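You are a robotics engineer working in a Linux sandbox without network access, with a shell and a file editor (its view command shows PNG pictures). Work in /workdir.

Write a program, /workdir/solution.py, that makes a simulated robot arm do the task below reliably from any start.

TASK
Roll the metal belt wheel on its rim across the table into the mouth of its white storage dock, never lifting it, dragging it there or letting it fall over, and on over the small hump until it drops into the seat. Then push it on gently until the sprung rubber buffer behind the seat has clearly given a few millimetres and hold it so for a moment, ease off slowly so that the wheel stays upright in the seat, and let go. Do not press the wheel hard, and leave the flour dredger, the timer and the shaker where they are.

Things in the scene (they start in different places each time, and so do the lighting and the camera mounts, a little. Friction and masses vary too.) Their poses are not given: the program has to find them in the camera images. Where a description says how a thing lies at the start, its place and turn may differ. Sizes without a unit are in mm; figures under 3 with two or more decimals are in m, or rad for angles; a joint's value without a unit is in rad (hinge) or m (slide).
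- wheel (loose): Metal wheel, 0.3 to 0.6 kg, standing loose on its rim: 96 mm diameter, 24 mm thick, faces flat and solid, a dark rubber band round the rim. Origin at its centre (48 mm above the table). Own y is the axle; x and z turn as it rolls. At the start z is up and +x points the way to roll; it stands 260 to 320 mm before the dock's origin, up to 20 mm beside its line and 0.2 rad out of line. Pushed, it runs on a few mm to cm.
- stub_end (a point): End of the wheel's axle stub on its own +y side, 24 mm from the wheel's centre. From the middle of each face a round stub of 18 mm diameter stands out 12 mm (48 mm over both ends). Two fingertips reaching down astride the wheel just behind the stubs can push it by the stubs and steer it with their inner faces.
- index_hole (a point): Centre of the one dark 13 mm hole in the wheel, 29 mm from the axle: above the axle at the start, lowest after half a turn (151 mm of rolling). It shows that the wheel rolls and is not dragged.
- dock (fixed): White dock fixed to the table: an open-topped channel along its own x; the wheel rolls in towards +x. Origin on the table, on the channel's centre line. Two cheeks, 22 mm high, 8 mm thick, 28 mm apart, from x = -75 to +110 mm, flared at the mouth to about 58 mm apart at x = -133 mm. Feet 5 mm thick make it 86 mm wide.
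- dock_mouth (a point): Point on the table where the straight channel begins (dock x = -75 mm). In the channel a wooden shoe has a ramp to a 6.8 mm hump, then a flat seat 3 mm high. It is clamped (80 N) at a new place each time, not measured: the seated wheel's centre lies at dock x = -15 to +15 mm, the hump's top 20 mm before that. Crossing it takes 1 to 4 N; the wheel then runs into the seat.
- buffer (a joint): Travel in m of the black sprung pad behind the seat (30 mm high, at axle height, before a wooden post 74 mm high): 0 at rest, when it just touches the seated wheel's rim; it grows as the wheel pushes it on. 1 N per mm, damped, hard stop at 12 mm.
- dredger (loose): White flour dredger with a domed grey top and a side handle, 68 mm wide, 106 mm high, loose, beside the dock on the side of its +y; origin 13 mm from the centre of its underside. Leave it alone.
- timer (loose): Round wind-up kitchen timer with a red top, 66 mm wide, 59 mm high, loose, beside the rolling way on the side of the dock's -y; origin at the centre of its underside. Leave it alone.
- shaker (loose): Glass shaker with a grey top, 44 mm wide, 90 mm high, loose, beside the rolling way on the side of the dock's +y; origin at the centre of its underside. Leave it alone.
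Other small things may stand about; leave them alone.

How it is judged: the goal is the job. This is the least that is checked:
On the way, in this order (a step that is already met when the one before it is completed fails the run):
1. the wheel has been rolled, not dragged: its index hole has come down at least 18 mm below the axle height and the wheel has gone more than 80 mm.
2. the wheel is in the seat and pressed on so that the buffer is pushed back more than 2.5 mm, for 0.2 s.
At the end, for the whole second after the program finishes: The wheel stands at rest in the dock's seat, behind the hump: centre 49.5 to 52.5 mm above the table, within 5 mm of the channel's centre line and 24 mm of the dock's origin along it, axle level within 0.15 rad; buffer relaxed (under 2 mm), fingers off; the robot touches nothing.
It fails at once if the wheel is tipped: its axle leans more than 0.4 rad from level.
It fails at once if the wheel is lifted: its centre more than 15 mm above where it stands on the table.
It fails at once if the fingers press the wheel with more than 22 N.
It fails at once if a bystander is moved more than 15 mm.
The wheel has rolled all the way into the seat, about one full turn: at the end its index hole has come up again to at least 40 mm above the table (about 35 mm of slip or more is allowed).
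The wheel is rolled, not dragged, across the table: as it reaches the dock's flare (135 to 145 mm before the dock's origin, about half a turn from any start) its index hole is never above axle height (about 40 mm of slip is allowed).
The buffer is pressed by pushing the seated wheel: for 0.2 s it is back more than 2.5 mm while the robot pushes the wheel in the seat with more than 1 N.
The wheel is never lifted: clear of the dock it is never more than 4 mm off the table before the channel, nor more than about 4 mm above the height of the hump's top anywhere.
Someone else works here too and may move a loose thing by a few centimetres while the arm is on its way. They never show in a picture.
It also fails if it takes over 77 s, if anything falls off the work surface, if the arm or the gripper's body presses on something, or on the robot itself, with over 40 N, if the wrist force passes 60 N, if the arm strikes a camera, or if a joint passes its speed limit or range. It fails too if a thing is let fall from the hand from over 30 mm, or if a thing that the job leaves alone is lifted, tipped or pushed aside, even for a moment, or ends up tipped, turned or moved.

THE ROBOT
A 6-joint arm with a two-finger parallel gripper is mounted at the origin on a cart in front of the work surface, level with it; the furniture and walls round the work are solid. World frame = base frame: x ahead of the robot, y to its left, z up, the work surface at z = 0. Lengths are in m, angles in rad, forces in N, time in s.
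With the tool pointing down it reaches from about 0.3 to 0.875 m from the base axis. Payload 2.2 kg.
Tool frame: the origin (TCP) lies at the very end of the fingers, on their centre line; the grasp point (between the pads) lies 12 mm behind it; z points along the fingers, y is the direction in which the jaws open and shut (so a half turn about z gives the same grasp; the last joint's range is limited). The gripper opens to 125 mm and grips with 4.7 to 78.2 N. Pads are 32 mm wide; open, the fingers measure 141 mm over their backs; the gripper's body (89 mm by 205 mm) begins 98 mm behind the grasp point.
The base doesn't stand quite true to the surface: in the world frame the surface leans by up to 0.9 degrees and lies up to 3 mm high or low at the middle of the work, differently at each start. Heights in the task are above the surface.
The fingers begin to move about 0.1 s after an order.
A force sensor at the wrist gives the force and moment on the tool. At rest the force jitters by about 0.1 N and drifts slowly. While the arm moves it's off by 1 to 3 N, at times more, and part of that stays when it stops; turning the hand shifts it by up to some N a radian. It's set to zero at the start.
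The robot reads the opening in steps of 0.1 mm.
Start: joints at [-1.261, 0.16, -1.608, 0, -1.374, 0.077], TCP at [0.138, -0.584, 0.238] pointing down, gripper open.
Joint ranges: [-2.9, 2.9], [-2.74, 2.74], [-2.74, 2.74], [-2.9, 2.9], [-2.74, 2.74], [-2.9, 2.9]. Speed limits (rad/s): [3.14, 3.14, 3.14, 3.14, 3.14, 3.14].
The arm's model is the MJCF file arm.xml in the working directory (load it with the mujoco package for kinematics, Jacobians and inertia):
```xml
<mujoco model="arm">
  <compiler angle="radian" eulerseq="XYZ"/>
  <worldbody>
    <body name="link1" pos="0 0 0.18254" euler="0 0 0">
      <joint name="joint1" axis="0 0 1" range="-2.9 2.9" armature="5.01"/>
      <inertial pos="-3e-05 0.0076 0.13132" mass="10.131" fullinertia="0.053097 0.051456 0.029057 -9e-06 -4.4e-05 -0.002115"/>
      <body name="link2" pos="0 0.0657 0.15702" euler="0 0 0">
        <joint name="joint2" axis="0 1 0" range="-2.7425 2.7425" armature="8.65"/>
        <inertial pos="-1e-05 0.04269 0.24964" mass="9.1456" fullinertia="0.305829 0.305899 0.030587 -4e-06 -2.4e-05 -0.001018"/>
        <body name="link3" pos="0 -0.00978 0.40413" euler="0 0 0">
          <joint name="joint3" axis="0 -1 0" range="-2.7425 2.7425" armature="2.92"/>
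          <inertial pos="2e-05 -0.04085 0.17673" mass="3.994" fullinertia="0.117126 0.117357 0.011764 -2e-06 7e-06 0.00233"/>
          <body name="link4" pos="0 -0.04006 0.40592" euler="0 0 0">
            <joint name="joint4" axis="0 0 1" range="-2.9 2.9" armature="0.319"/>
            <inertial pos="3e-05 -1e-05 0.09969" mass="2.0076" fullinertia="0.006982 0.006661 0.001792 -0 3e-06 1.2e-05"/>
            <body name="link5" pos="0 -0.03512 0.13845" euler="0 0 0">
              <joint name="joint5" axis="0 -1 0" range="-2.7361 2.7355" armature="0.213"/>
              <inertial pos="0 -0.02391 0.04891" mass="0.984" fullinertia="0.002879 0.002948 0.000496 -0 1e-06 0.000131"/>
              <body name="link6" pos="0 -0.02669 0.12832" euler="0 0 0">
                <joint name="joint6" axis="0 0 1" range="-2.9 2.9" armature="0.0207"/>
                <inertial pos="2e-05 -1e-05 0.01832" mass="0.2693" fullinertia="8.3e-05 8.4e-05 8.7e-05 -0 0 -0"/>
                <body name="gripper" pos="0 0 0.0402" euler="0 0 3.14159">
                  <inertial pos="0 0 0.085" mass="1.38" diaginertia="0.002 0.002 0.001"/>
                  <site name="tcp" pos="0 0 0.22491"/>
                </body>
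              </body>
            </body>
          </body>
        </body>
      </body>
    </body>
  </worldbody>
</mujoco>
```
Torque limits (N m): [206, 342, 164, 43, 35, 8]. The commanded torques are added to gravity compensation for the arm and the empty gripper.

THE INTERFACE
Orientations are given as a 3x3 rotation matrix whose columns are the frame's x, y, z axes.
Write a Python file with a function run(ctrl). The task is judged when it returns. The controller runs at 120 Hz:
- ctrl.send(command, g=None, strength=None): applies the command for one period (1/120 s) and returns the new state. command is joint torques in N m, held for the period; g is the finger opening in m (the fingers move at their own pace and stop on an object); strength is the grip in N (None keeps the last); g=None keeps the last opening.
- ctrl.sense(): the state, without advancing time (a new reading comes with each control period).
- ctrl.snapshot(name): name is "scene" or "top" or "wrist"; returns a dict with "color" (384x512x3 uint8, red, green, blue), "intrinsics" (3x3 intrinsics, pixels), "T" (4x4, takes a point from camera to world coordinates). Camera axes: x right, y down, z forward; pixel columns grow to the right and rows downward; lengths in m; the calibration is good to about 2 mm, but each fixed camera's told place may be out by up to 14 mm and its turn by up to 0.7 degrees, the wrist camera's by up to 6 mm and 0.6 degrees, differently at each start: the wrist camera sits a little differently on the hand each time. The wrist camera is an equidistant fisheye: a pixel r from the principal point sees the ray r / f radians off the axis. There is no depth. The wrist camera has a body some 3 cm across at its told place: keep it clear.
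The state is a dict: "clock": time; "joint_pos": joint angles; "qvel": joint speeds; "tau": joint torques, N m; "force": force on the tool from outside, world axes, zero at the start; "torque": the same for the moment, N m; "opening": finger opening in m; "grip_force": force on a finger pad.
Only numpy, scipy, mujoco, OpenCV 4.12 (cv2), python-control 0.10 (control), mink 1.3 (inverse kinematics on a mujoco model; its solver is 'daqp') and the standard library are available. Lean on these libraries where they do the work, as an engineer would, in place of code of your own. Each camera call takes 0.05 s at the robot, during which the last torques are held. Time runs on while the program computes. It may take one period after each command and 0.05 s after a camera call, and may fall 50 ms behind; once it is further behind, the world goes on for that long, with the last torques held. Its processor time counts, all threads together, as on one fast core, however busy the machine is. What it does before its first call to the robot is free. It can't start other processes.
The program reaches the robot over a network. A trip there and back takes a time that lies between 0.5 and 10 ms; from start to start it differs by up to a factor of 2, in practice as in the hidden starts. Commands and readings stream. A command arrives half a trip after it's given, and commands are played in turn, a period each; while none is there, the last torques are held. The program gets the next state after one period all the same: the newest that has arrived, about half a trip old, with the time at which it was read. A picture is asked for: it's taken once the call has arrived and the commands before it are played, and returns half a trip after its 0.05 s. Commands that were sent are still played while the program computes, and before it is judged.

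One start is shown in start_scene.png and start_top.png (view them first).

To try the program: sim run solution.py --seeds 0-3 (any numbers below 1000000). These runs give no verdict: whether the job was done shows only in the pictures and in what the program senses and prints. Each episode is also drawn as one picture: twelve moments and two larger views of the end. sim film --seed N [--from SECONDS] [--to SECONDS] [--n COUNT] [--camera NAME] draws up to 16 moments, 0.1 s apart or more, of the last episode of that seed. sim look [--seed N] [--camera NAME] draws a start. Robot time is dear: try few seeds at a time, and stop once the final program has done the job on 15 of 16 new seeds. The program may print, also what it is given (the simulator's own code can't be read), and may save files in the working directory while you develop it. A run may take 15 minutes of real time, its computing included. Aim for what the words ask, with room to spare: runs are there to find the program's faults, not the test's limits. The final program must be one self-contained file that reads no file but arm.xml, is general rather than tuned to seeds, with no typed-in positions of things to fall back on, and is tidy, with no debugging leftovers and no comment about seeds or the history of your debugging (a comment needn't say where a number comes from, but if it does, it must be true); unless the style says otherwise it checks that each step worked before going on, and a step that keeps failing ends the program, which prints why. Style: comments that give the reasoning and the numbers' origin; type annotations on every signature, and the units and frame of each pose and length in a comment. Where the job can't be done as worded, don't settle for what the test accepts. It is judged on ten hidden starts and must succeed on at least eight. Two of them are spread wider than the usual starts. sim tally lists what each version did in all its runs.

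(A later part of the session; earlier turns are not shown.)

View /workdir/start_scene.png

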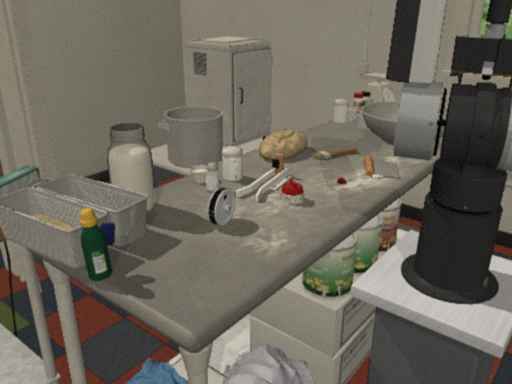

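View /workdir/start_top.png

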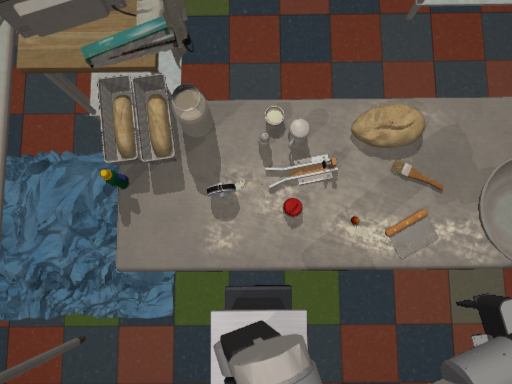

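```bash
cd /workdir; cat > solution.py <<'E'
"""Roll the belt wheel into its dock, press it against the buffer, and let go.

The top camera finds the dock roughly. Three wrist pictures then fix the dock, the
table's plane and the wrist camera's mount together. The fingers go down astride the
wheel behind its stubs and, never gripping it, push and steer it under the wrist
camera's eye. The buffer is pressed by force, and its travel is checked by sight.

Units: m, rad, s, N. Image positions are in pixels. A "pose" is a 4x4 matrix;
a_from_b takes points from frame b to frame a. Frames:
  world   the robot's base.
  dock    origin on the table, x along the channel, z square to the table.
  tool    origin at the fingertips, z along the fingers, x towards the wrist camera.
  wheel   origin at its centre, y the axle, x the way it rolls (it does not spin).
A "place" is (x, y, z, yaw) of the downward-pointing hand in the dock frame (in the
world frame until the dock is found). Its x and y are those of the point STUB_REACH
ahead of the fingertips, where the axle is when pushed; its z is the fingertips'.
"""
from collections.abc import Callable, Sequence
from dataclasses import dataclass
from typing import Any

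import cv2
import mink
import mujoco
import numpy as np
from scipy.optimize import least_squares
from scipy.spatial.transform import Rotation

Array = np.ndarray

# Sizes from the task's description, m.
WHEEL_RADIUS = 0.048
WHEEL_THICKNESS = 0.024
STUB_RADIUS = 0.009
PAD_HALF_WIDTH = 0.016
STUB_REACH = PAD_HALF_WIDTH + STUB_RADIUS  # fingers' centre line to the pushed axle
FULL_OPENING = 0.125
CHEEK_INNER, CHEEK_OUTER, CHEEK_HEIGHT = 0.014, 0.022, 0.022  # dock |y|, |y|, z
FLARE_X, MOUTH_X, DOCK_END_X = -0.133, -0.075, 0.110  # dock x
FLARE_SPREAD = 0.015  # each cheek stands this much further out at FLARE_X
FOOT_OUTER, FOOT_HEIGHT = 0.043, 0.005  # dock |y|, z
SEAT_HEIGHT, HUMP_HEIGHT = 0.003, 0.0068  # dock z
SEAT_SPREAD = 0.015  # the seated centre is within this of the dock's origin
HUMP_TO_SEAT = 0.020
START_X = -0.290  # dock x: middle of the stretch in which to look for the wheel
BUFFER_STIFFNESS = 1000.0  # N/m

# Sizes measured in wrist pictures, m.
FOOT_X = (-0.030, 0.090)  # dock x of the feet's ends
BAND_HALF_WIDTH = 0.009  # the wheel's dark band
SHOE_TO_SEAT = 0.060  # foot of the wooden ramp to the seated wheel's centre

# Choices.
LOOK_HEIGHT = 0.135  # m, fingertips above the table: 29 mm over the dredger
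PUSH_HEIGHT = 0.035  # m, midway between the cheeks' tops and the axle
STRADDLE_OPENING = 0.056  # m, wider than the stubs, so nothing is under the fingers
GUIDE_OPENING = WHEEL_THICKNESS + 0.0025  # m, steers the wheel but cannot pinch it
STAND_OFF = 0.008  # m, gap behind the stubs on the way down and up
ROLL_SPEED, HUMP_SPEED, PRESS_SPEED = 0.025, 0.012, 0.003  # m/s
PRESS_TRAVEL = 0.0055  # m, twice what is asked for and under half way to the stop
FORCE_LIMIT = 14.0  # N, well over the job's 4 to 7 N and well under the 22 N allowed
TRIES = 3

PERIOD = 1 / 120  # s
TOOL_DOWN = np.diag([1.0, -1.0, -1.0, 1.0])


class StepFailed(Exception):
    """A step's check did not pass; the message says why."""


def pose(x: float = 0.0, y: float = 0.0, z: float = 0.0,
         roll: float = 0.0, pitch: float = 0.0, yaw: float = 0.0) -> Array:
    """Pose from a shift (m) and turns (rad) about the parent's x, then y, then z."""
    out = np.eye(4)
    out[:3, :3] = Rotation.from_euler("xyz", [roll, pitch, yaw]).as_matrix()
    out[:3, 3] = x, y, z
    return out


def transform(a_from_b: Array, points: Array) -> Array:
    """Points (..., 3; m) of frame b, in frame a."""
    return points @ a_from_b[:3, :3].T + a_from_b[:3, 3]


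def heading(yaw: float) -> Array:
    """Unit vector (x, y) of a yaw (rad)."""
    return np.array([np.cos(yaw), np.sin(yaw)])


def yaw_of(a_from_b: Array) -> float:
    """Yaw (rad) of frame b's x axis in frame a."""
    return float(np.arctan2(a_from_b[1, 0], a_from_b[0, 0]))


# ---------------------------------------------------------------------------- pictures

@dataclass
class Picture:
    """A camera image with what is needed to project into it."""

    color: Array  # red, green, blue
    intrinsics: Array  # pixels
    fisheye: bool
    world_from_camera: Array  # pose, m
    world_from_tool: Array  # pose when the picture was taken, m
    opening: float  # m

    def project(self, points: Array) -> Array:
        """Pixels (..., 2) of camera-frame points (..., 3; m)."""
        if self.fisheye:
            radius = np.hypot(points[..., 0], points[..., 1]) + 1e-12
            scale = np.arctan2(radius, points[..., 2]) / radius
        else:
            scale = 1 / points[..., 2]
        focal, centre = np.diag(self.intrinsics)[:2], self.intrinsics[:2, 2]
        return points[..., :2] * scale[..., None] * focal + centre

    def sample(self, pixels: Array) -> Array:
        """Colours (rows, columns, 3) at pixels (rows, columns, 2)."""
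        return cv2.remap(self.color, pixels.astype(np.float32), None, cv2.INTER_LINEAR,
                         borderMode=cv2.BORDER_REPLICATE).astype(np.float32)

    def colours_at(self, world_points: Array) -> Array:
        """Colours seen at world points (rows, columns, 3; m)."""
        camera_from_world = np.linalg.inv(self.world_from_camera)
        return self.sample(self.project(transform(camera_from_world, world_points)))

    def hidden(self, points: Array) -> Array:
        """Which camera-frame points (n, 3; m) are behind the fingers or the hand."""
        tool_from_camera = np.linalg.inv(self.world_from_tool) @ self.world_from_camera
        eye = tool_from_camera[:3, 3]
        rays = transform(tool_from_camera, points) - eye + 1e-12
        # Tool-frame boxes (m) round what the wrist camera sees of the hand.
        inner, outer = self.opening / 2 - 0.001, self.opening / 2 + 0.014
        boxes = np.array([[[-0.018, inner, -0.115], [0.018, outer, 0.002]],
                          [[-0.018, -outer, -0.115], [0.018, -inner, 0.002]],
                          [[-0.500, -0.110, -0.300], [0.017, 0.110, -0.113]]])
        cuts = (boxes[:, :, None] - eye) / rays
        enter, leave = cuts.min(axis=1).max(axis=2), cuts.max(axis=1).min(axis=2)
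        return ((enter < leave) & (enter < 1) & (leave > 0)).any(axis=0)


def woodiness(colours: Array) -> Array:
    """How orange each colour is. A ratio, so that shadows change it little."""
    return (colours[..., 0] - colours[..., 2]) / (colours.sum(axis=-1) + 30)


def log_brightness(colours: Array) -> Array:
    """Brightness on a scale on which contrast is the same in light and in shade."""
    return np.log(colours.mean(axis=-1) + 10)


def grid(x_range: Sequence[float], y_range: Sequence[float], cell: float) -> list[Array]:
    """x and y (m) of the cells of a map; x grows with the column, y with the row."""
    return list(np.meshgrid(np.arange(*x_range, cell), np.arange(*y_range, cell)))


def search_plane(picture: Picture, world_from_plane: Array, radius: float, cell: float,
                 yaws: Array, layers: Sequence[tuple[Callable[[Array], Array], Array]],
                 corner: Sequence[float]) -> tuple[Array, float]:
    """Find a flat pattern within radius (m) of a plane's origin, at one of the yaws (rad).

    Each layer is a measure of colour and the pattern's map of it, in cells of the given
    size (m), whose first cell lies at corner (pattern x, y; m). Returns the pattern's
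    world pose and its mean correlation.
    """
    x, y = grid((-radius, radius), (-radius, radius), cell)
    colours = picture.colours_at(transform(world_from_plane, np.dstack([x, y, 0 * x])))
    maps = [measure(colours) for measure, _ in layers]
    best_pose, best_score = world_from_plane, -1.0
    for yaw in yaws:
        turn = cv2.getRotationMatrix2D((radius / cell, radius / cell), np.degrees(yaw), 1.0)
        score = np.mean([
            cv2.matchTemplate(cv2.warpAffine(seen, turn, x.shape, borderMode=cv2.BORDER_REPLICATE),
                              pattern.astype(np.float32), cv2.TM_CCOEFF_NORMED)
            for seen, (_, pattern) in zip(maps, layers)], axis=0)
        _, peak, _, at = cv2.minMaxLoc(score)
        if peak > best_score:
            shift = np.array(at) * cell - radius - corner
            best_pose, best_score = world_from_plane @ pose(yaw=yaw) @ pose(*shift), peak
    return best_pose, best_score


def search_dock(picture: Picture, world_from_centre: Array, radius: float, cell: float,
                yaws: Array) -> Array:
    """Rough world pose of the dock, as a white outline with a wooden strip in it.

    The search covers radius (m) round a pose on the table, in cells (m), at yaws (rad).
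    """
    corner = (FLARE_X - 0.012, -FOOT_OUTER - 0.012)  # dock frame, with a rim of table
    x, y = grid((corner[0], DOCK_END_X + 0.012), (corner[1], -corner[1]), cell)
    side = np.abs(y) - FLARE_SPREAD * np.clip((x - MOUTH_X) / (FLARE_X - MOUTH_X), 0, None)
    cheeks = (side > CHEEK_INNER) & (side < CHEEK_OUTER) & (x > FLARE_X) & (x < DOCK_END_X)
    feet = (side > CHEEK_INNER) & (side < FOOT_OUTER) & (x > FOOT_X[0]) & (x < FOOT_X[1])
    shoe = (side < CHEEK_INNER) & (x > -SHOE_TO_SEAT) & (x < DOCK_END_X)
    white = cv2.blur(1.0 * (cheeks | feet) - shoe, (2, 2))
    wood = cv2.blur(shoe - 0.3 * (cheeks | feet), (2, 2))
    layers = [(lambda colours: np.log(colours[..., 2] + 10), white), (woodiness, wood)]
    found, score = search_plane(picture, world_from_centre @ pose(z=CHEEK_HEIGHT / 2),
                                radius, cell, yaws, layers, corner)
    if score < 0.35:
        raise StepFailed(f"no dock in the picture (best correlation {score:.2f})")
    return found @ pose(z=-CHEEK_HEIGHT / 2)


def search_wheel(picture: Picture, world_from_dock: Array, near: Array) -> Array:
    """Rough wheel state (see fit_wheel) within some 0.1 m of near (dock x, y; m).

    From above, the band is a black bar. It is matched at a height of 0.08 m, between
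    that of its top and that of its ends.
    """
    cell, corner = 0.002, (-0.060, -0.020)  # m; the corner in the wheel frame
    x, y = grid((corner[0], -corner[0]), (corner[1], -corner[1]), cell)
    bar = cv2.GaussianBlur(-1.0 * ((np.abs(x) < 0.043) & (np.abs(y) < BAND_HALF_WIDTH)), (3, 3), 0)
    found, score = search_plane(picture, world_from_dock @ pose(*near, 0.08), 0.15, cell,
                                np.arange(-0.7, 0.71, 0.04), [(log_brightness, bar)], corner)
    if score < 0.5:
        raise StepFailed(f"no wheel in the picture (best correlation {score:.2f})")
    dock_from_wheel = np.linalg.inv(world_from_dock) @ found
    return np.array([*dock_from_wheel[:2, 3], WHEEL_RADIUS, 0.0, yaw_of(dock_from_wheel)])


# ------------------------------------------------------------------------ edge fitting
# An outline is an array (n, 3, 3) in a thing's own frame. Each of its n entries holds a
# point on an edge (m), the edge's direction, and the direction to its brighter side.

def straight_edge(start: Sequence[float], end: Sequence[float], brighter: Sequence[float],
                  spacing: float) -> Array:
    """Outline of a straight edge (m), with a point about every spacing (m)."""
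    span = np.subtract(end, start)
    length = np.linalg.norm(span)
    count = max(2, round(length / spacing))
    points = start + np.outer((np.arange(count) + 0.5) / count, span)
    return np.stack(np.broadcast_arrays(points, span / length, np.array(brighter)), axis=1)


def finger_outline(opening: float) -> Array:
    """Tool-frame edges of the black pads, at an opening (m), against the table."""
    edges = []
    for side in (-1, 1):
        x, y = PAD_HALF_WIDTH, side * opening / 2
        edges += [straight_edge((x - 0.002, y, 0), (0.002 - x, y, 0), (0, -side, 0), 0.002),
                  straight_edge((-x, y, -0.003), (-x, y, -0.035), (-1, 0, 0), 0.003),
                  straight_edge((x, y + side * 0.001, 0), (x, y + side * 0.006, 0),
                                (1, 0, 0), 0.001)]
    return np.concatenate(edges)


def dock_outline(eye: Array) -> Array:
    """Dock-frame top edges of the white parts, for a camera at eye (dock frame, m).

    Only edges whose wall faces away from the camera are kept: where a wall shows, the
    light decides whether its top or its bottom makes the stronger edge.
    """
    edges = []
    for side in (-1, 1):
        inner, outer, foot = side * CHEEK_INNER, side * CHEEK_OUTER, side * FOOT_OUTER
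        spread, top = side * FLARE_SPREAD, CHEEK_HEIGHT
        inward = np.array([FLARE_SPREAD / (FLARE_X - MOUTH_X), -side, 0])
        lines = [((FLARE_X, inner + spread), (MOUTH_X, inner), top, -inward),
                 ((FLARE_X, outer + spread), (MOUTH_X, outer), top, inward),
                 ((MOUTH_X, inner), (0.030, inner), top, (0, side, 0)),
                 ((MOUTH_X, outer), (FOOT_X[0] - 0.005, outer), top, (0, -side, 0)),
                 ((FOOT_X[0], foot), (FOOT_X[1], foot), FOOT_HEIGHT, (0, -side, 0))]
        edges += [straight_edge((*a, z), (*b, z), bright, 0.004) for a, b, z, bright in lines]
        ends = [((FOOT_X[0], outer + side * 0.006), (FOOT_X[0], foot), FOOT_HEIGHT, (1, 0, 0)),
                ((FOOT_X[1], outer + side * 0.006), (FOOT_X[1], foot), FOOT_HEIGHT, (-1, 0, 0)),
                ((DOCK_END_X, inner), (DOCK_END_X, outer), top, (-1, 0, 0))]
        edges += [straight_edge((*a, z), (*b, z), bright, 0.002) for a, b, z, bright in ends]
    outline = np.concatenate(edges)
    return outline[np.sum((eye - outline[:, 0]) * outline[:, 2], axis=1) > 0]


def wheel_outline(eye: Array) -> Array:
    """Wheel-frame edges of the dark band, for a camera at eye (wheel frame, m)."""
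    facing = np.arctan2(eye[0], eye[2])  # angles run from the wheel's top, forwards
    visible = np.arccos(WHEEL_RADIUS / np.hypot(eye[0], eye[2]))
    angles = facing + np.linspace(-0.8, 0.8, 30) * visible
    radial = np.c_[np.sin(angles), 0 * angles, np.cos(angles)]
    edges = []
    for side in (-1, 1):
        axial = np.array([0.0, side, 0.0])
        edges.append(np.stack(np.broadcast_arrays(
            WHEEL_RADIUS * radial + BAND_HALF_WIDTH * axial, np.cross(radial, axial), axial), 1))
        out = np.array([np.sin(facing + side * visible), 0, np.cos(facing + side * visible)])
        across = 0.8 * BAND_HALF_WIDTH * axial
        edges.append(straight_edge(WHEEL_RADIUS * out - across, WHEEL_RADIUS * out + across,
                                   out, 0.0015))
    return np.concatenate(edges)


@dataclass
class Matches:
    """Outline points with the image edges found next to them."""

    picture: Picture
    points: Array  # (n, 3), the thing's own frame, m
    pixels: Array  # (n, 2), where the edge was found
    normals: Array  # (n, 2), unit vectors across the edge in the image
    sought: int  # how many points were looked for

    def misses(self, camera_from_thing: Array) -> Array:
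        """Pixels by which the points miss their edges, were the thing at this pose."""
        projected = self.picture.project(transform(camera_from_thing, self.points))
        return np.sum((projected - self.pixels) * self.normals, axis=1)


def match_edges(picture: Picture, camera_from_thing: Array, outline: Array, reach: float,
                contrast: float) -> Matches:
    """Look up to reach (pixels) across each edge for a step in log brightness > contrast.

    The blue channel is used: it best tells the dock's white from wood and from flour.
    """
    def pixels_of(points: Array) -> Array:
        return picture.project(transform(camera_from_thing, points))

    points = outline[:, 0]
    pixels = pixels_of(points)
    along, brighter = (pixels_of(points + 1e-4 * outline[:, i]) - pixels for i in (1, 2))
    along /= np.linalg.norm(along, axis=1, keepdims=True)
    normals = along[:, ::-1] * [1, -1]
    normals *= np.sign(np.sum(normals * brighter, axis=1, keepdims=True))
    steps = np.arange(-reach - 2, reach + 2.1, 0.5)
    lines = pixels[:, None] + steps[:, None] * normals[:, None]
    profile = np.mean([picture.sample(lines + k * along[:, None])[..., 2] for k in (-1, 0, 1)], 0)
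    # The ratio picks the edge, in light or shade; the plain slope places it without bias.
    ratio = np.log(profile[:, 6:-2] + 10) - np.log(profile[:, 2:-6] + 10)
    window = ratio.argmax(axis=1)[:, None] + np.arange(1, 8)
    weights = np.clip(np.take_along_axis(np.diff(profile), window, 1), 1e-3, None) ** 2
    offsets = np.sum(weights * (steps[window] + 0.25), axis=1) / weights.sum(axis=1)
    found = ratio.max(axis=1) > contrast
    return Matches(picture, points[found], (pixels + offsets[:, None] * normals)[found],
                   normals[found], len(points))


def match_visible(picture: Picture, camera_from_thing: Array,
                  outline_for: Callable[[Array], Array], reach: float, contrast: float) -> Matches:
    """match_edges for the part of a thing's outline that the hand does not hide."""
    outline = outline_for(np.linalg.inv(camera_from_thing)[:3, 3])
    outline = outline[~picture.hidden(transform(camera_from_thing, outline[:, 0]))]
    if len(outline) == 0:
        raise StepFailed("the hand hides what was to be measured")
    return match_edges(picture, camera_from_thing, outline, reach, contrast)


def fit_edges(matches: Sequence[Matches], poses_for: Callable[[Array], Sequence[Array]],
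              start: Array, expected: Array, spread: Array) -> tuple[Array, Array]:
    """Fit the unknowns that poses_for turns into one camera_from_thing for each Matches.

    expected and spread are what is known of the unknowns beforehand. Returns them and,
    for each Matches, the share of its points that then lie within a pixel of an edge.
    """
    def residuals(unknowns: Array) -> Array:
        # Edges are good to about half a pixel. arcsinh lets false ones count for little.
        misses = np.concatenate([m.misses(p) for m, p in zip(matches, poses_for(unknowns))])
        return np.r_[np.arcsinh(misses / 0.5), (unknowns - expected) / spread]

    best = least_squares(residuals, start, x_scale=spread, ftol=1e-3, max_nfev=10).x
    return best, np.array([np.sum(np.abs(m.misses(p)) < 1) / m.sought
                           for m, p in zip(matches, poses_for(best))])


def calibrate(pictures: Sequence[Picture], rough_dock: Array) -> tuple[Array, Array]:
    """Fit the wrist camera's mount and the dock to wrist pictures at several yaws.

    The pads tie the camera to the tool, and turning the hand tells a wrong mount from a
    wrong dock. rough_dock is a world pose. Returns the true camera's pose in the told
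    camera's frame, and the dock's world pose.
    """
    told = [np.linalg.inv(p.world_from_camera) for p in pictures]
    # Unknowns: corrections (m, rad) to the mount, then to the dock. Their spreads are
    # about half the task's bounds, and loose for where on the table the dock is.
    spread = np.array([0.003] * 3 + [0.005] * 3 + [0.02, 0.02, 0.003, 0.008, 0.008, 0.1])
    unknowns = np.zeros(12)

    def finger_poses(values: Array) -> list[Array]:
        undo = np.linalg.inv(pose(*values[:6]))
        return [undo @ t @ p.world_from_tool for t, p in zip(told, pictures)]

    def dock_poses(values: Array) -> list[Array]:
        undo, dock = np.linalg.inv(pose(*values[:6])), rough_dock @ pose(*values[6:])
        return [undo @ t @ dock for t in told]

    def finger_matches(reach: float) -> list[Matches]:
        return [match_edges(p, at, finger_outline(p.opening), reach, 0.5)
                for p, at in zip(pictures, finger_poses(unknowns))]

    for reach in (14, 6):  # the told mount can be 12 pixels out at the fingertips
        unknowns, _ = fit_edges(finger_matches(reach), finger_poses, unknowns, 0 * spread, spread)
    last = pictures[-1]
    corrected = Picture(last.color, last.intrinsics, True,
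                        last.world_from_camera @ pose(*unknowns[:6]), last.world_from_tool,
                        last.opening)
    rough_dock = search_dock(corrected, rough_dock, 0.19, 0.0015, np.arange(-0.12, 0.121, 0.015))
    for reach in (5, 3, 2):
        matches = finger_matches(2) + [match_visible(p, at, dock_outline, reach, 0.06)
                                       for p, at in zip(pictures, dock_poses(unknowns))]
        unknowns, shares = fit_edges(matches, lambda v: finger_poses(v) + dock_poses(v),
                                     unknowns, 0 * spread, spread)
    if shares.min() < 0.5:
        raise StepFailed(f"pads and dock do not fit the wrist pictures (shares {shares.round(2)})")
    return pose(*unknowns[:6]), rough_dock @ pose(*unknowns[6:])


def wheel_pose(wheel: Array) -> Array:
    """dock_from_wheel for a wheel state: x, y, z (m), lean, yaw (rad) in the dock frame."""
    return pose(*wheel[:3], roll=wheel[3], yaw=wheel[4])


def fit_wheel(picture: Picture, world_from_dock: Array, guess: Array,
              reaches: Sequence[float]) -> Array:
    """Wheel state (x, y, z, lean, yaw; dock frame) in a wrist picture, from a guess at it.

    There is one round for each reach (pixels). The guess's height is trusted to 2 mm.
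    """
    camera_from_dock = np.linalg.inv(picture.world_from_camera) @ world_from_dock
    expected = guess * [1, 1, 1, 0, 1]
    spread = np.array([0.02, 0.02, 0.002, 0.02, 0.2])
    wheel, shares = guess, np.zeros(1)
    for reach in reaches:
        matches = match_visible(picture, camera_from_dock @ wheel_pose(wheel), wheel_outline,
                                reach, 0.35)
        wheel, shares = fit_edges([matches], lambda v: [camera_from_dock @ wheel_pose(v)],
                                  wheel, expected, spread)
    if shares[0] < 0.55:
        raise StepFailed(f"the wheel does not fit the picture ({shares[0]:.0%} of its outline)")
    return wheel


def find_seat(picture: Picture, world_from_dock: Array) -> float:
    """Dock x (m) of the seated wheel's centre, from where the wooden shoe begins."""
    cell, run = 0.0005, 10  # m, and the cells averaged on each side of the step
    x, y = grid((-SHOE_TO_SEAT - 0.030, -SHOE_TO_SEAT + 0.030), (-0.006, 0.006), cell)
    colours = picture.colours_at(transform(world_from_dock, np.dstack([x, y, 0 * x])))
    rise = np.convolve(woodiness(colours).mean(axis=0), np.repeat([1, -1], run) / run, "valid")
    seat = float(x[0, rise.argmax() + run] - cell / 2 + SHOE_TO_SEAT)
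    if rise.max() < 0.05 or abs(seat) > SEAT_SPREAD + 0.008:
        raise StepFailed("the wooden shoe was not found in the channel")
    return seat


# ----------------------------------------------------------------------------- the arm

class Arm:
    """Torque control of the arm along a path of places, and its cameras."""

    # Dry (N m) and viscous (N m s) joint friction: a little under what test moves showed,
    # since making up for too much of it would set the joints hunting.
    DRY_FRICTION = np.array([3.5, 4.0, 3.1, 0.58, 0.58, 0.13])
    VISCOUS_FRICTION = np.array([2.5, 1.7, 1.4, 0.3, 0.3, 0.18])
    BANDWIDTH = np.array([25.0, 25.0, 25.0, 28.0, 28.0, 32.0])  # rad/s; the delay limits it
    INTEGRAL_RATE = 5.0  # 1/s

    def __init__(self, ctrl: Any) -> None:
        self.model = mujoco.MjModel.from_xml_path("arm.xml")
        self.model.opt.gravity[:] = 0  # the robot compensates for gravity itself
        self.data = mujoco.MjData(self.model)
        self.reference = mink.Configuration(self.model)
        self.task = mink.FrameTask("tcp", "site", position_cost=1.0, orientation_cost=0.3)
        self.limits = [mink.ConfigurationLimit(self.model, min_distance_from_limits=0.03)]
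        self.ctrl = ctrl
        self.state = ctrl.sense()
        self.reference.update(self.state["joint_pos"])
        self.reference_speed = np.zeros(6)  # rad/s
        self.integral = np.zeros(6)  # rad
        self.opening = FULL_OPENING  # ordered, m
        self.force = np.zeros(3)  # smoothed, world axes, N
        self.force_zero = np.zeros(3)
        self.force_limit = 2 * FORCE_LIMIT  # N; the sensor is less true in fast moves
        self.world_from_frame = np.eye(4)  # the frame that places are given in
        self.place = np.zeros(4)
        self.velocity = np.zeros(4)  # of the place, m/s and rad/s
        self.set_frame(np.eye(4))
        self.mount_correction = np.eye(4)  # true wrist camera in the told one's frame
        self.told_mount = np.eye(4)  # tool_from_camera
        picture = self.photograph("wrist")
        self.told_mount = np.linalg.inv(self.tool_pose()) @ picture.world_from_camera

    def tool_pose(self) -> Array:
        """Measured world pose of the tool."""
        measured = mink.Configuration(self.model, self.state["joint_pos"])
        return measured.get_transform_frame_to_world("tcp", "site").as_matrix()

    def place_of(self, world_from_tool: Array) -> Array:
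        """The place that a tool pose amounts to."""
        ahead = np.linalg.inv(self.world_from_frame) @ world_from_tool @ pose(x=STUB_REACH)
        return np.r_[ahead[:3, 3], yaw_of(ahead)]

    def set_frame(self, world_from_frame: Array) -> None:
        """Give places in this frame from now on. The hand squares up to it as it moves."""
        self.world_from_frame = world_from_frame
        self.place = self.place_of(
            self.reference.get_transform_frame_to_world("tcp", "site").as_matrix())

    def step(self, place: Array, elapsed: float = PERIOD) -> None:
        """One control period towards a place, elapsed (s) after the one before."""
        self.place = place
        target = (self.world_from_frame @ pose(*place[:3], yaw=place[3])
                  @ pose(x=-STUB_REACH) @ TOOL_DOWN)
        self.task.set_target(mink.SE3.from_matrix(target))
        speed = mink.solve_ik(self.reference, [self.task], elapsed, "daqp", 1e-9,
                              limits=self.limits)
        # The caps matter only when the frame has just changed by a small turn.
        change = np.clip(speed - self.reference_speed, -8 * elapsed, 8 * elapsed)
        speed = self.reference_speed = self.reference_speed + change
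        error = self.reference.q - self.state["joint_pos"] + speed * (elapsed - PERIOD)
        self.reference.integrate_inplace(speed, elapsed)
        self.integral = np.clip(self.integral + self.INTEGRAL_RATE * PERIOD * error, -0.01, 0.01)
        self.data.qpos[:], self.data.qvel[:] = self.state["joint_pos"], speed
        self.data.qacc[:] = (change / elapsed + self.BANDWIDTH ** 2 * (error + self.integral)
                             + 1.5 * self.BANDWIDTH * (speed - self.state["qvel"]))
        mujoco.mj_inverse(self.model, self.data)
        friction = self.DRY_FRICTION * np.tanh(speed / 0.002) + self.VISCOUS_FRICTION * speed
        self.state = self.ctrl.send(self.data.qfrc_inverse + friction, g=self.opening,
                                    strength=5.0)
        self.force += 0.2 * (self.state["force"] - self.force)
        load = np.linalg.norm(self.force - self.force_zero)
        if load > self.force_limit:
            raise StepFailed(f"the hand met {load:.0f} N")

    def move(self, goal: Sequence[float], speed: float = 0.25) -> None:
        """Minimum-jerk move to a place, at a mean speed (m/s) and 1.2 rad/s at most."""
        start = self.place
        span = goal - start
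        duration = max(0.5, np.linalg.norm(span[:3]) / speed, abs(span[3]) / 1.2)
        self.velocity = np.zeros(4)
        for u in np.linspace(0, 1, round(duration / PERIOD) + 1)[1:]:
            self.step(start + span * u ** 3 * (10 - 15 * u + 6 * u * u))
        self.glide(np.zeros(4), 0.25)

    def glide(self, velocity: Array, duration: float) -> None:
        """Blend into a velocity of the place (m/s, rad/s) and keep it for duration (s)."""
        # Time that passed over a picture counts too: the held torques kept the arm going.
        before, self.state = self.state["clock"], self.ctrl.sense()
        elapsed = PERIOD + self.state["clock"] - before
        for _ in range(max(1, round(duration / PERIOD))):
            self.step(self.place + self.velocity * elapsed, elapsed)
            self.velocity += 0.12 * (velocity - self.velocity)
            elapsed = PERIOD

    def set_opening(self, opening: float) -> None:
        """Set the fingers to an opening (m) and check that they get there."""
        self.opening = opening
        for _ in range(25):
            self.glide(np.zeros(4), 0.1)
            if abs(self.state["opening"] - opening) < 0.0003:
                return
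        raise StepFailed(f"the fingers stopped {self.state['opening'] * 1e3:.1f} mm apart")

    def resting_force(self, duration: float) -> Array:
        """Stand still for duration (s); the mean force (N, world axes) meanwhile."""
        readings = []
        for _ in range(round(duration / PERIOD)):
            self.glide(np.zeros(4), PERIOD)
            readings.append(self.state["force"])
        return np.mean(readings, axis=0)

    def push_of(self, force: Array) -> float:
        """The part of a force reading (world axes) that pushes along the frame's x, N."""
        return float((self.force_zero - force) @ self.world_from_frame[:3, 0])

    def photograph(self, camera: str, moving: bool = False) -> Picture:
        """Take a picture. At rest, friction alone holds the arm while it is worked on."""
        if not moving:
            self.integral[:] = 0
            self.state = self.ctrl.send(np.zeros(6))
        shot = self.ctrl.snapshot(camera)
        wrist = camera == "wrist"
        return Picture(shot["color"], shot["intrinsics"], wrist,
                       shot["T"] @ self.mount_correction if wrist else shot["T"],
                       shot["T"] @ np.linalg.inv(self.told_mount) if wrist else self.tool_pose(),
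                       self.state["opening"])


# ----------------------------------------------------------------------------- the job

class Job:
    """The steps of the job, and what is known so far of the dock and the wheel."""

    def __init__(self, arm: Arm) -> None:
        self.arm = arm
        self.seat = 0.0  # dock x of the seated wheel's centre, m
        self.wheel = np.array([START_X, 0, WHEEL_RADIUS, 0, 0])  # state, see wheel_pose
        self.rest_x = 0.0  # dock x at which the wheel came to rest in the seat, m

    def survey(self) -> None:
        """Find the dock and its seat, and calibrate the wrist camera."""
        arm = self.arm
        arm.set_frame(np.eye(4))
        arm.mount_correction = np.eye(4)
        # Searched: the table in front of the robot, to beyond the arm's reach.
        rough = search_dock(arm.photograph("top"), pose(x=0.55), 0.55, 0.004,
                            np.arange(-np.pi, np.pi, 0.07))
        arm.set_frame(rough)
        # The camera goes to three spots (dock x, y) round the dock's middle while the
        # hand turns through half a turn, the way that brings the last joint's angle,
        # which is about the bearing less the hand's yaw, through zero.
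        way = np.sign(np.arctan2(rough[1, 3], rough[0, 3]) - yaw_of(rough))
        views = [((0.02, -0.03), way * np.pi), ((-0.02, 0.03), way * np.pi / 2), ((-0.01, 0), 0)]
        offset = (TOOL_DOWN @ arm.told_mount)[:3, 3] - [STUB_REACH, 0, 0]
        pictures = []
        for spot, yaw in views:
            goal = np.r_[spot - transform(pose(yaw=yaw), offset)[:2], LOOK_HEIGHT, yaw]
            if not pictures:  # travel at the starting height, over whatever stands about
                arm.move([*goal[:2], max(arm.place[2], LOOK_HEIGHT), yaw])
            arm.move(goal)
            pictures.append(arm.photograph("wrist"))
        arm.mount_correction, dock = calibrate(pictures, rough)
        arm.set_frame(dock)
        pictures[-1].world_from_camera = pictures[-1].world_from_camera @ arm.mount_correction
        self.seat = find_seat(pictures[-1], dock)
        print(f"dock at {dock[:3, 3].round(4)} m, yaw {yaw_of(dock):.3f} rad; "
              f"seat at {self.seat * 1e3:.1f} mm")

    def standing_height(self, x: float) -> float:
        """About how high (m) the wheel's centre is at dock x (m)."""
        return WHEEL_RADIUS + float(np.interp(
            x - self.seat, [-SHOE_TO_SEAT, -HUMP_TO_SEAT, 0], [0, HUMP_HEIGHT, SEAT_HEIGHT]))

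    def look_for_wheel(self) -> None:
        """Find the wheel afresh, wherever it now is near the place it was last seen."""
        picture, dock = self.arm.photograph("wrist"), self.arm.world_from_frame
        guess = search_wheel(picture, dock, self.wheel[:2])
        guess[2] = self.standing_height(guess[0])
        self.wheel = fit_wheel(picture, dock, guess, (12, 5, 2))

    def track_wheel(self, moving: bool = False) -> Array:
        """Measure the wheel between the fingers; the hand's place in the same picture."""
        arm = self.arm
        picture = arm.photograph("wrist", moving)
        hand = arm.place_of(picture.world_from_tool)
        guess = self.wheel.copy()
        guess[:2] += max(0.0, (hand[:2] - guess[:2]) @ heading(guess[4])) * heading(guess[4])
        guess[2] = self.standing_height(guess[0])
        self.wheel = fit_wheel(picture, arm.world_from_frame, guess, (14, 3))
        if abs(self.wheel[3]) > 0.15:
            raise StepFailed(f"the wheel leans by {self.wheel[3]:.2f} rad")
        return hand

    def behind_stubs(self, height: float) -> Array:
        """The place astride the wheel, just short of its stubs, at a height (m)."""
        yaw = self.wheel[4]
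        return np.r_[self.wheel[:2] - STAND_OFF * heading(yaw), height, yaw]

    def straddle(self) -> None:
        """Bring the fingers down astride the wheel and close them to a loose guide.

        Someone may move the wheel meanwhile, so it is looked at before each stage.
        """
        arm = self.arm
        arm.opening = FULL_OPENING
        arm.move(np.r_[self.wheel[:2] - [0.03, 0], LOOK_HEIGHT, 0.0])
        self.look_for_wheel()
        arm.opening = STRADDLE_OPENING
        # The first stage ends 14 mm over the wheel's top, the second over the stubs.
        for height in (2 * WHEEL_RADIUS + 0.014, 0.070, PUSH_HEIGHT):
            goal = self.behind_stubs(height)
            arm.move(goal, 0.06)
            self.look_for_wheel()
            shift = self.behind_stubs(height) - goal
            if np.linalg.norm(shift[:2]) > 0.005 or abs(shift[3]) > 0.08:
                raise StepFailed("the wheel was moved while the hand came down")
            arm.force_zero, arm.force_limit = arm.force.copy(), FORCE_LIMIT
        arm.move(self.behind_stubs(PUSH_HEIGHT))
        arm.set_opening(GUIDE_OPENING)
        arm.force_zero = arm.resting_force(0.2)
        self.track_wheel()
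        print(f"astride the wheel at {(self.wheel[:2] * 1e3).round(1)} mm, "
              f"{self.wheel[4]:.3f} rad out of line")

    def steering(self, hand: Array, speed: float, cycle: float) -> Array:
        """Velocity of the place for the next cycle (s) of rolling at speed (m/s).

        A wheel cannot move sideways, so the hand stays centred on it and goes the way it
        points, and steers only by turning about the wheel's centre.
        """
        x, y, _, _, yaw = self.wheel
        # Aim at a point on the centre line, the nearer the closer the wheel is to the
        # flare, so that it is in line before its front is between the cheeks.
        ahead = np.clip(0.35 * (FLARE_X - x), 0.030, 0.050)
        turn = np.clip(np.arctan2(-y, ahead) - yaw, -0.10, 0.10)
        # The pads' rear edges touch only after the hand has turned through this play.
        play = (GUIDE_OPENING - WHEEL_THICKNESS) / 2 / (STUB_REACH + PAD_HALF_WIDTH)
        hand_yaw = yaw + turn + np.clip(turn, -play, play)
        if x > MOUTH_X - WHEEL_RADIUS:  # the channel leaves the wheel about 0.05 rad
            hand_yaw = np.clip(hand_yaw, -0.05, 0.05)
        left = heading(yaw + np.pi / 2)
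        beside = (self.wheel[:2] - hand[:2]) @ left
        return np.r_[speed * heading(yaw + turn / 3) + 0.6 * beside / cycle * left,
                     0.0, 0.6 * (hand_yaw - hand[3]) / cycle]

    def roll(self) -> None:
        """Push the wheel across the table, over the hump and into the seat."""
        arm = self.arm
        drive, cycle = 0.17, 0.25  # s: driving between pictures, and with the picture
        hand, lost = arm.place, 0
        velocity = np.zeros(4)
        # Stop half way between the hump's top and the seat: the wheel has gone on ahead.
        while arm.place[0] < self.seat - HUMP_TO_SEAT / 2:
            speed = np.interp(arm.place[0] - self.seat, [-SHOE_TO_SEAT - 0.02, -SHOE_TO_SEAT],
                              [ROLL_SPEED, HUMP_SPEED])
            if (self.wheel[:2] - hand[:2]) @ heading(hand[3]) > 0.002:
                speed = HUMP_SPEED  # meet the stubs gently, or the wheel runs off
            velocity = self.steering(hand, speed, cycle) if not lost else np.zeros(4)
            arm.glide(velocity, drive)
            if arm.place[0] > self.seat - HUMP_TO_SEAT - 0.004:
                break
            try:
                hand, lost = self.track_wheel(moving=True), 0
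            except StepFailed:
                lost += 1
                if lost == TRIES:
                    raise
        arm.glide(np.array([HUMP_SPEED, 0, 0, 0]), (self.seat - 0.008 - arm.place[0]) / HUMP_SPEED)
        arm.glide(np.zeros(4), 0.8)
        self.wheel[0] = self.seat
        self.track_wheel()
        self.rest_x = self.wheel[0]
        if abs(self.rest_x - self.seat) > 0.005:
            raise StepFailed(f"the wheel is {(self.seat - self.rest_x) * 1e3:.0f} mm from the seat")
        print(f"seated at {(self.wheel[:3] * 1e3).round(1)} mm")

    def press(self) -> None:
        """Push the seated wheel against the buffer, hold it, and ease off."""
        arm = self.arm
        arm.move([self.rest_x - 0.004, self.wheel[1], PUSH_HEIGHT, self.wheel[4] / 2], 0.01)
        arm.force_zero = arm.resting_force(0.3)
        forward = np.array([PRESS_SPEED, 0, 0, 0])
        while (arm.push_of(arm.force) < BUFFER_STIFFNESS * PRESS_TRAVEL
               and arm.place[0] < self.rest_x + PRESS_TRAVEL + 0.003):
            arm.glide(forward, PERIOD)
        arm.glide(np.zeros(4), 0.2)
        push = arm.push_of(arm.resting_force(1.0))
        self.track_wheel(moving=True)
        travel = self.wheel[0] - self.rest_x
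        arm.glide(-forward, (arm.place[0] - self.rest_x + 0.003) / PRESS_SPEED)
        arm.glide(np.zeros(4), 0.3)
        print(f"pressed {travel * 1e3:.1f} mm with {push:.1f} N")
        if travel < 0.004 or push < 3.0:
            raise StepFailed("the buffer did not clearly give")

    def withdraw(self) -> None:
        """Back away from the stubs, open the fingers, and go straight up."""
        arm = self.arm
        arm.force_limit = np.inf  # whatever is being pressed, this is the way off it
        arm.glide(np.zeros(4), 0.2)
        if arm.place[2] < LOOK_HEIGHT - 0.001:
            arm.move(arm.place - np.r_[0.005 * heading(arm.place[3]), 0, 0], 0.005)
            arm.opening = STRADDLE_OPENING
            arm.glide(np.zeros(4), 0.6)
            arm.move([*arm.place[:2], LOOK_HEIGHT, arm.place[3]], 0.08)
        arm.force_limit = 2 * FORCE_LIMIT

    def check_seated(self) -> None:
        """Check from above that the wheel stands upright in the seat, off the buffer."""
        self.wheel[0] = self.rest_x
        picture = self.arm.photograph("wrist")
        self.wheel = fit_wheel(picture, self.arm.world_from_frame, self.wheel, (8, 3, 2))
        x, y, _, lean, _ = self.wheel
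        print(f"left at {(self.wheel[:3] * 1e3).round(1)} mm, leaning {lean:.3f} rad")
        if abs(x - self.rest_x) > 0.003 or abs(y) > 0.004 or abs(lean) > 0.1:
            raise StepFailed("the wheel did not stay upright in the seat")

    def attempt(self, name: str, steps: Sequence[Callable[[], None]],
                recover: Callable[[], None]) -> None:
        """Run some steps; if one fails, recover and run them again, TRIES times at most."""
        for number in range(1, TRIES + 1):
            try:
                for step in steps:
                    step()
                return
            except StepFailed as reason:
                print(f"{name}, try {number}: {reason}")
                recover()
        raise StepFailed(f"{name} failed {TRIES} times")


def run(ctrl: Any) -> None:
    """Do the job, or stop with the hand clear and print why not."""
    cv2.setNumThreads(1)  # every thread's time is charged to the program
    job = Job(Arm(ctrl))
    try:
        job.attempt("finding the dock", [job.survey], job.withdraw)
        job.attempt("rolling the wheel in", [job.straddle, job.roll], job.withdraw)
        job.attempt("pressing the buffer", [job.press], lambda: None)
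        job.withdraw()
        job.check_seated()
        print(f"done after {job.arm.state['clock']:.1f} s")
    except StepFailed as reason:
        job.withdraw()
        print(f"stopped: {reason}")
    ctrl.send(np.zeros(6))
E
cat > dev/vis0.py <<'E'
import sys; sys.path.insert(0,'.')
import pickle,time,numpy as np,cv2
import solution as S
cv2.setNumThreads(1)
np.set_printoptions(precision=4,suppress=True,linewidth=150)
L,P=pickle.load(open('data/p1.pkl','rb'))
mk=lambda p:S.Picture(p['color'],p['intrinsics'],p['name']=='wrist',p['T'],p['H'],p['s']['opening'])
osp=S.search_plane
def sp(*a):
    r=osp(*a); print(' score',r[1]); return r
S.search_plane=sp
t=time.time();rough=S.search_dock(mk(P[0]),S.pose(x=.55),.55,.004,np.arange(-np.pi,np.pi,.07));print(rough[:3,3],S.yaw_of(rough),time.time()-t)
of=S.fit_edges; last={}
def fe(m,pf,*a):
    r=of(m,pf,*a); print(' ',r[0],r[1]); last['m']=m; last['p']=pf(r[0]); return r
S.fit_edges=fe
t=time.time();mc,dock=S.calibrate([mk(P[2]),mk(P[1])],rough);print(dock[:3,3],S.yaw_of(dock),time.time()-t)
import matplotlib; matplotlib.use('Agg'); import matplotlib.pyplot as plt
fig,ax=plt.subplots(2,2,figsize=(18,14)); ax=ax.ravel()
def show(a,m,p):
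    a.imshow(m.picture.color); uv=m.picture.project(S.transform(p,m.points)); e=m.misses(p)
    a.scatter(*uv.T,c=e,cmap='bwr',vmin=-1,vmax=1,s=10)
for i,(m,p) in enumerate(zip(last['m'],last['p'])): show(ax[i%2],m,p)
ax[0].axis([30,380,280,30]);ax[1].axis([60,400,280,30])
p=mk(P[1]);p.world_from_camera=p.world_from_camera@mc; print('seat',S.find_seat(p,dock))
for k,i in enumerate([3,4,5,8]):
    p=mk(P[i]);p.world_from_camera=p.world_from_camera@mc
    t=time.time();g=S.search_wheel(p,dock,np.array([-.29,0]));t1=time.time();w=S.fit_wheel(p,dock,g,(12,5,2));print(g,w,t1-t,time.time()-t1)
    if k>1: show(ax[k],last['m'][0],last['p'][0]); ax[k].axis([130,330,280,90])
plt.tight_layout();plt.savefig('l.png')
E
python dev/vis0.py
```

View /workdir/l.png

```text
 score 0.8076685070991516
[ 0.5823 -0.1953  0.    ] -1.741592653589796 0.888139009475708
  [-0.0031 -0.0021  0.0037  0.0092  0.0013  0.0026  0.      0.      0.      0.      0.      0.    ] [0.7833 0.7833]
  [-0.0031 -0.0021  0.0037  0.0091  0.0016  0.004   0.      0.      0.      0.      0.      0.    ] [0.9167 0.9   ]
 score 0.6601192951202393
  [-0.0047 -0.0025  0.0034  0.0071  0.0087  0.0024 -0.0064 -0.0003 -0.0028 -0.0011 -0.003  -0.0019] [0.9167 0.8833 0.8603 0.8864]
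  [-0.0049 -0.0025  0.0034  0.007   0.0093  0.0025 -0.0065 -0.0004 -0.0031 -0.0008 -0.0034 -0.002 ] [0.9167 0.8833 0.9559 0.9261]
  [-0.0049 -0.0025  0.0034  0.007   0.0094  0.0025 -0.0065 -0.0004 -0.0031 -0.0005 -0.0037 -0.002 ] [0.9167 0.8833 0.9559 0.9318]
[ 0.5799 -0.1898 -0.0031] -1.7586119936309026 0.44771742820739746
seat 0.011250000000000038
 score 0.904066264629364
  [-0.2648  0.0058  0.0526 -0.0108  0.0163] [0.9625]
  [-0.2648  0.006   0.0524 -0.0031  0.0163] [0.9875]
  [-0.2648  0.006   0.0524 -0.0035  0.0163] [0.9875]
[-0.2618  0.0074  0.048   0.     -0.02  ] [-0.2648  0.006   0.0524 -0.0035  0.0163] 0.04819679260253906 0.044487714767456055
 score 0.9065064787864685
  [-0.2648  0.0056  0.0531 -0.0127  0.016 ] [0.975]
  [-0.2648  0.0059  0.0529 -0.0054  0.0163] [0.9875]
  [-0.2647  0.0059  0.0529 -0.0052  0.0163] [0.9875]
[-0.2618  0.0074  0.048   0.     -0.02  ] [-0.2647  0.0059  0.0529 -0.0052  0.0163] 0.050278425216674805 0.04330706596374512
 score 0.7736625075340271
  [-0.2647  0.0052  0.0528 -0.0187  0.0197] [0.9571]
  [-0.2647  0.0058  0.0528 -0.0056  0.018 ] [0.9851]
  [-0.2647  0.0058  0.0528 -0.0057  0.018 ] [1.]
[-0.2601  0.0066  0.048   0.      0.02  ] [-0.2647  0.0058  0.0528 -0.0057  0.018 ] 0.046002864837646484 0.04184913635253906
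 score 0.8913059830665588
  [-0.265   0.0056  0.0537 -0.0161  0.0203] [1.]
  [-0.265   0.006   0.0537 -0.0073  0.0163] [1.]
  [-0.265   0.006   0.0537 -0.0076  0.0164] [1.]
[-0.2622  0.0086  0.048   0.      0.02  ] [-0.265   0.006   0.0537 -0.0076  0.0164] 0.0715322494506836 0.06441140174865723
```

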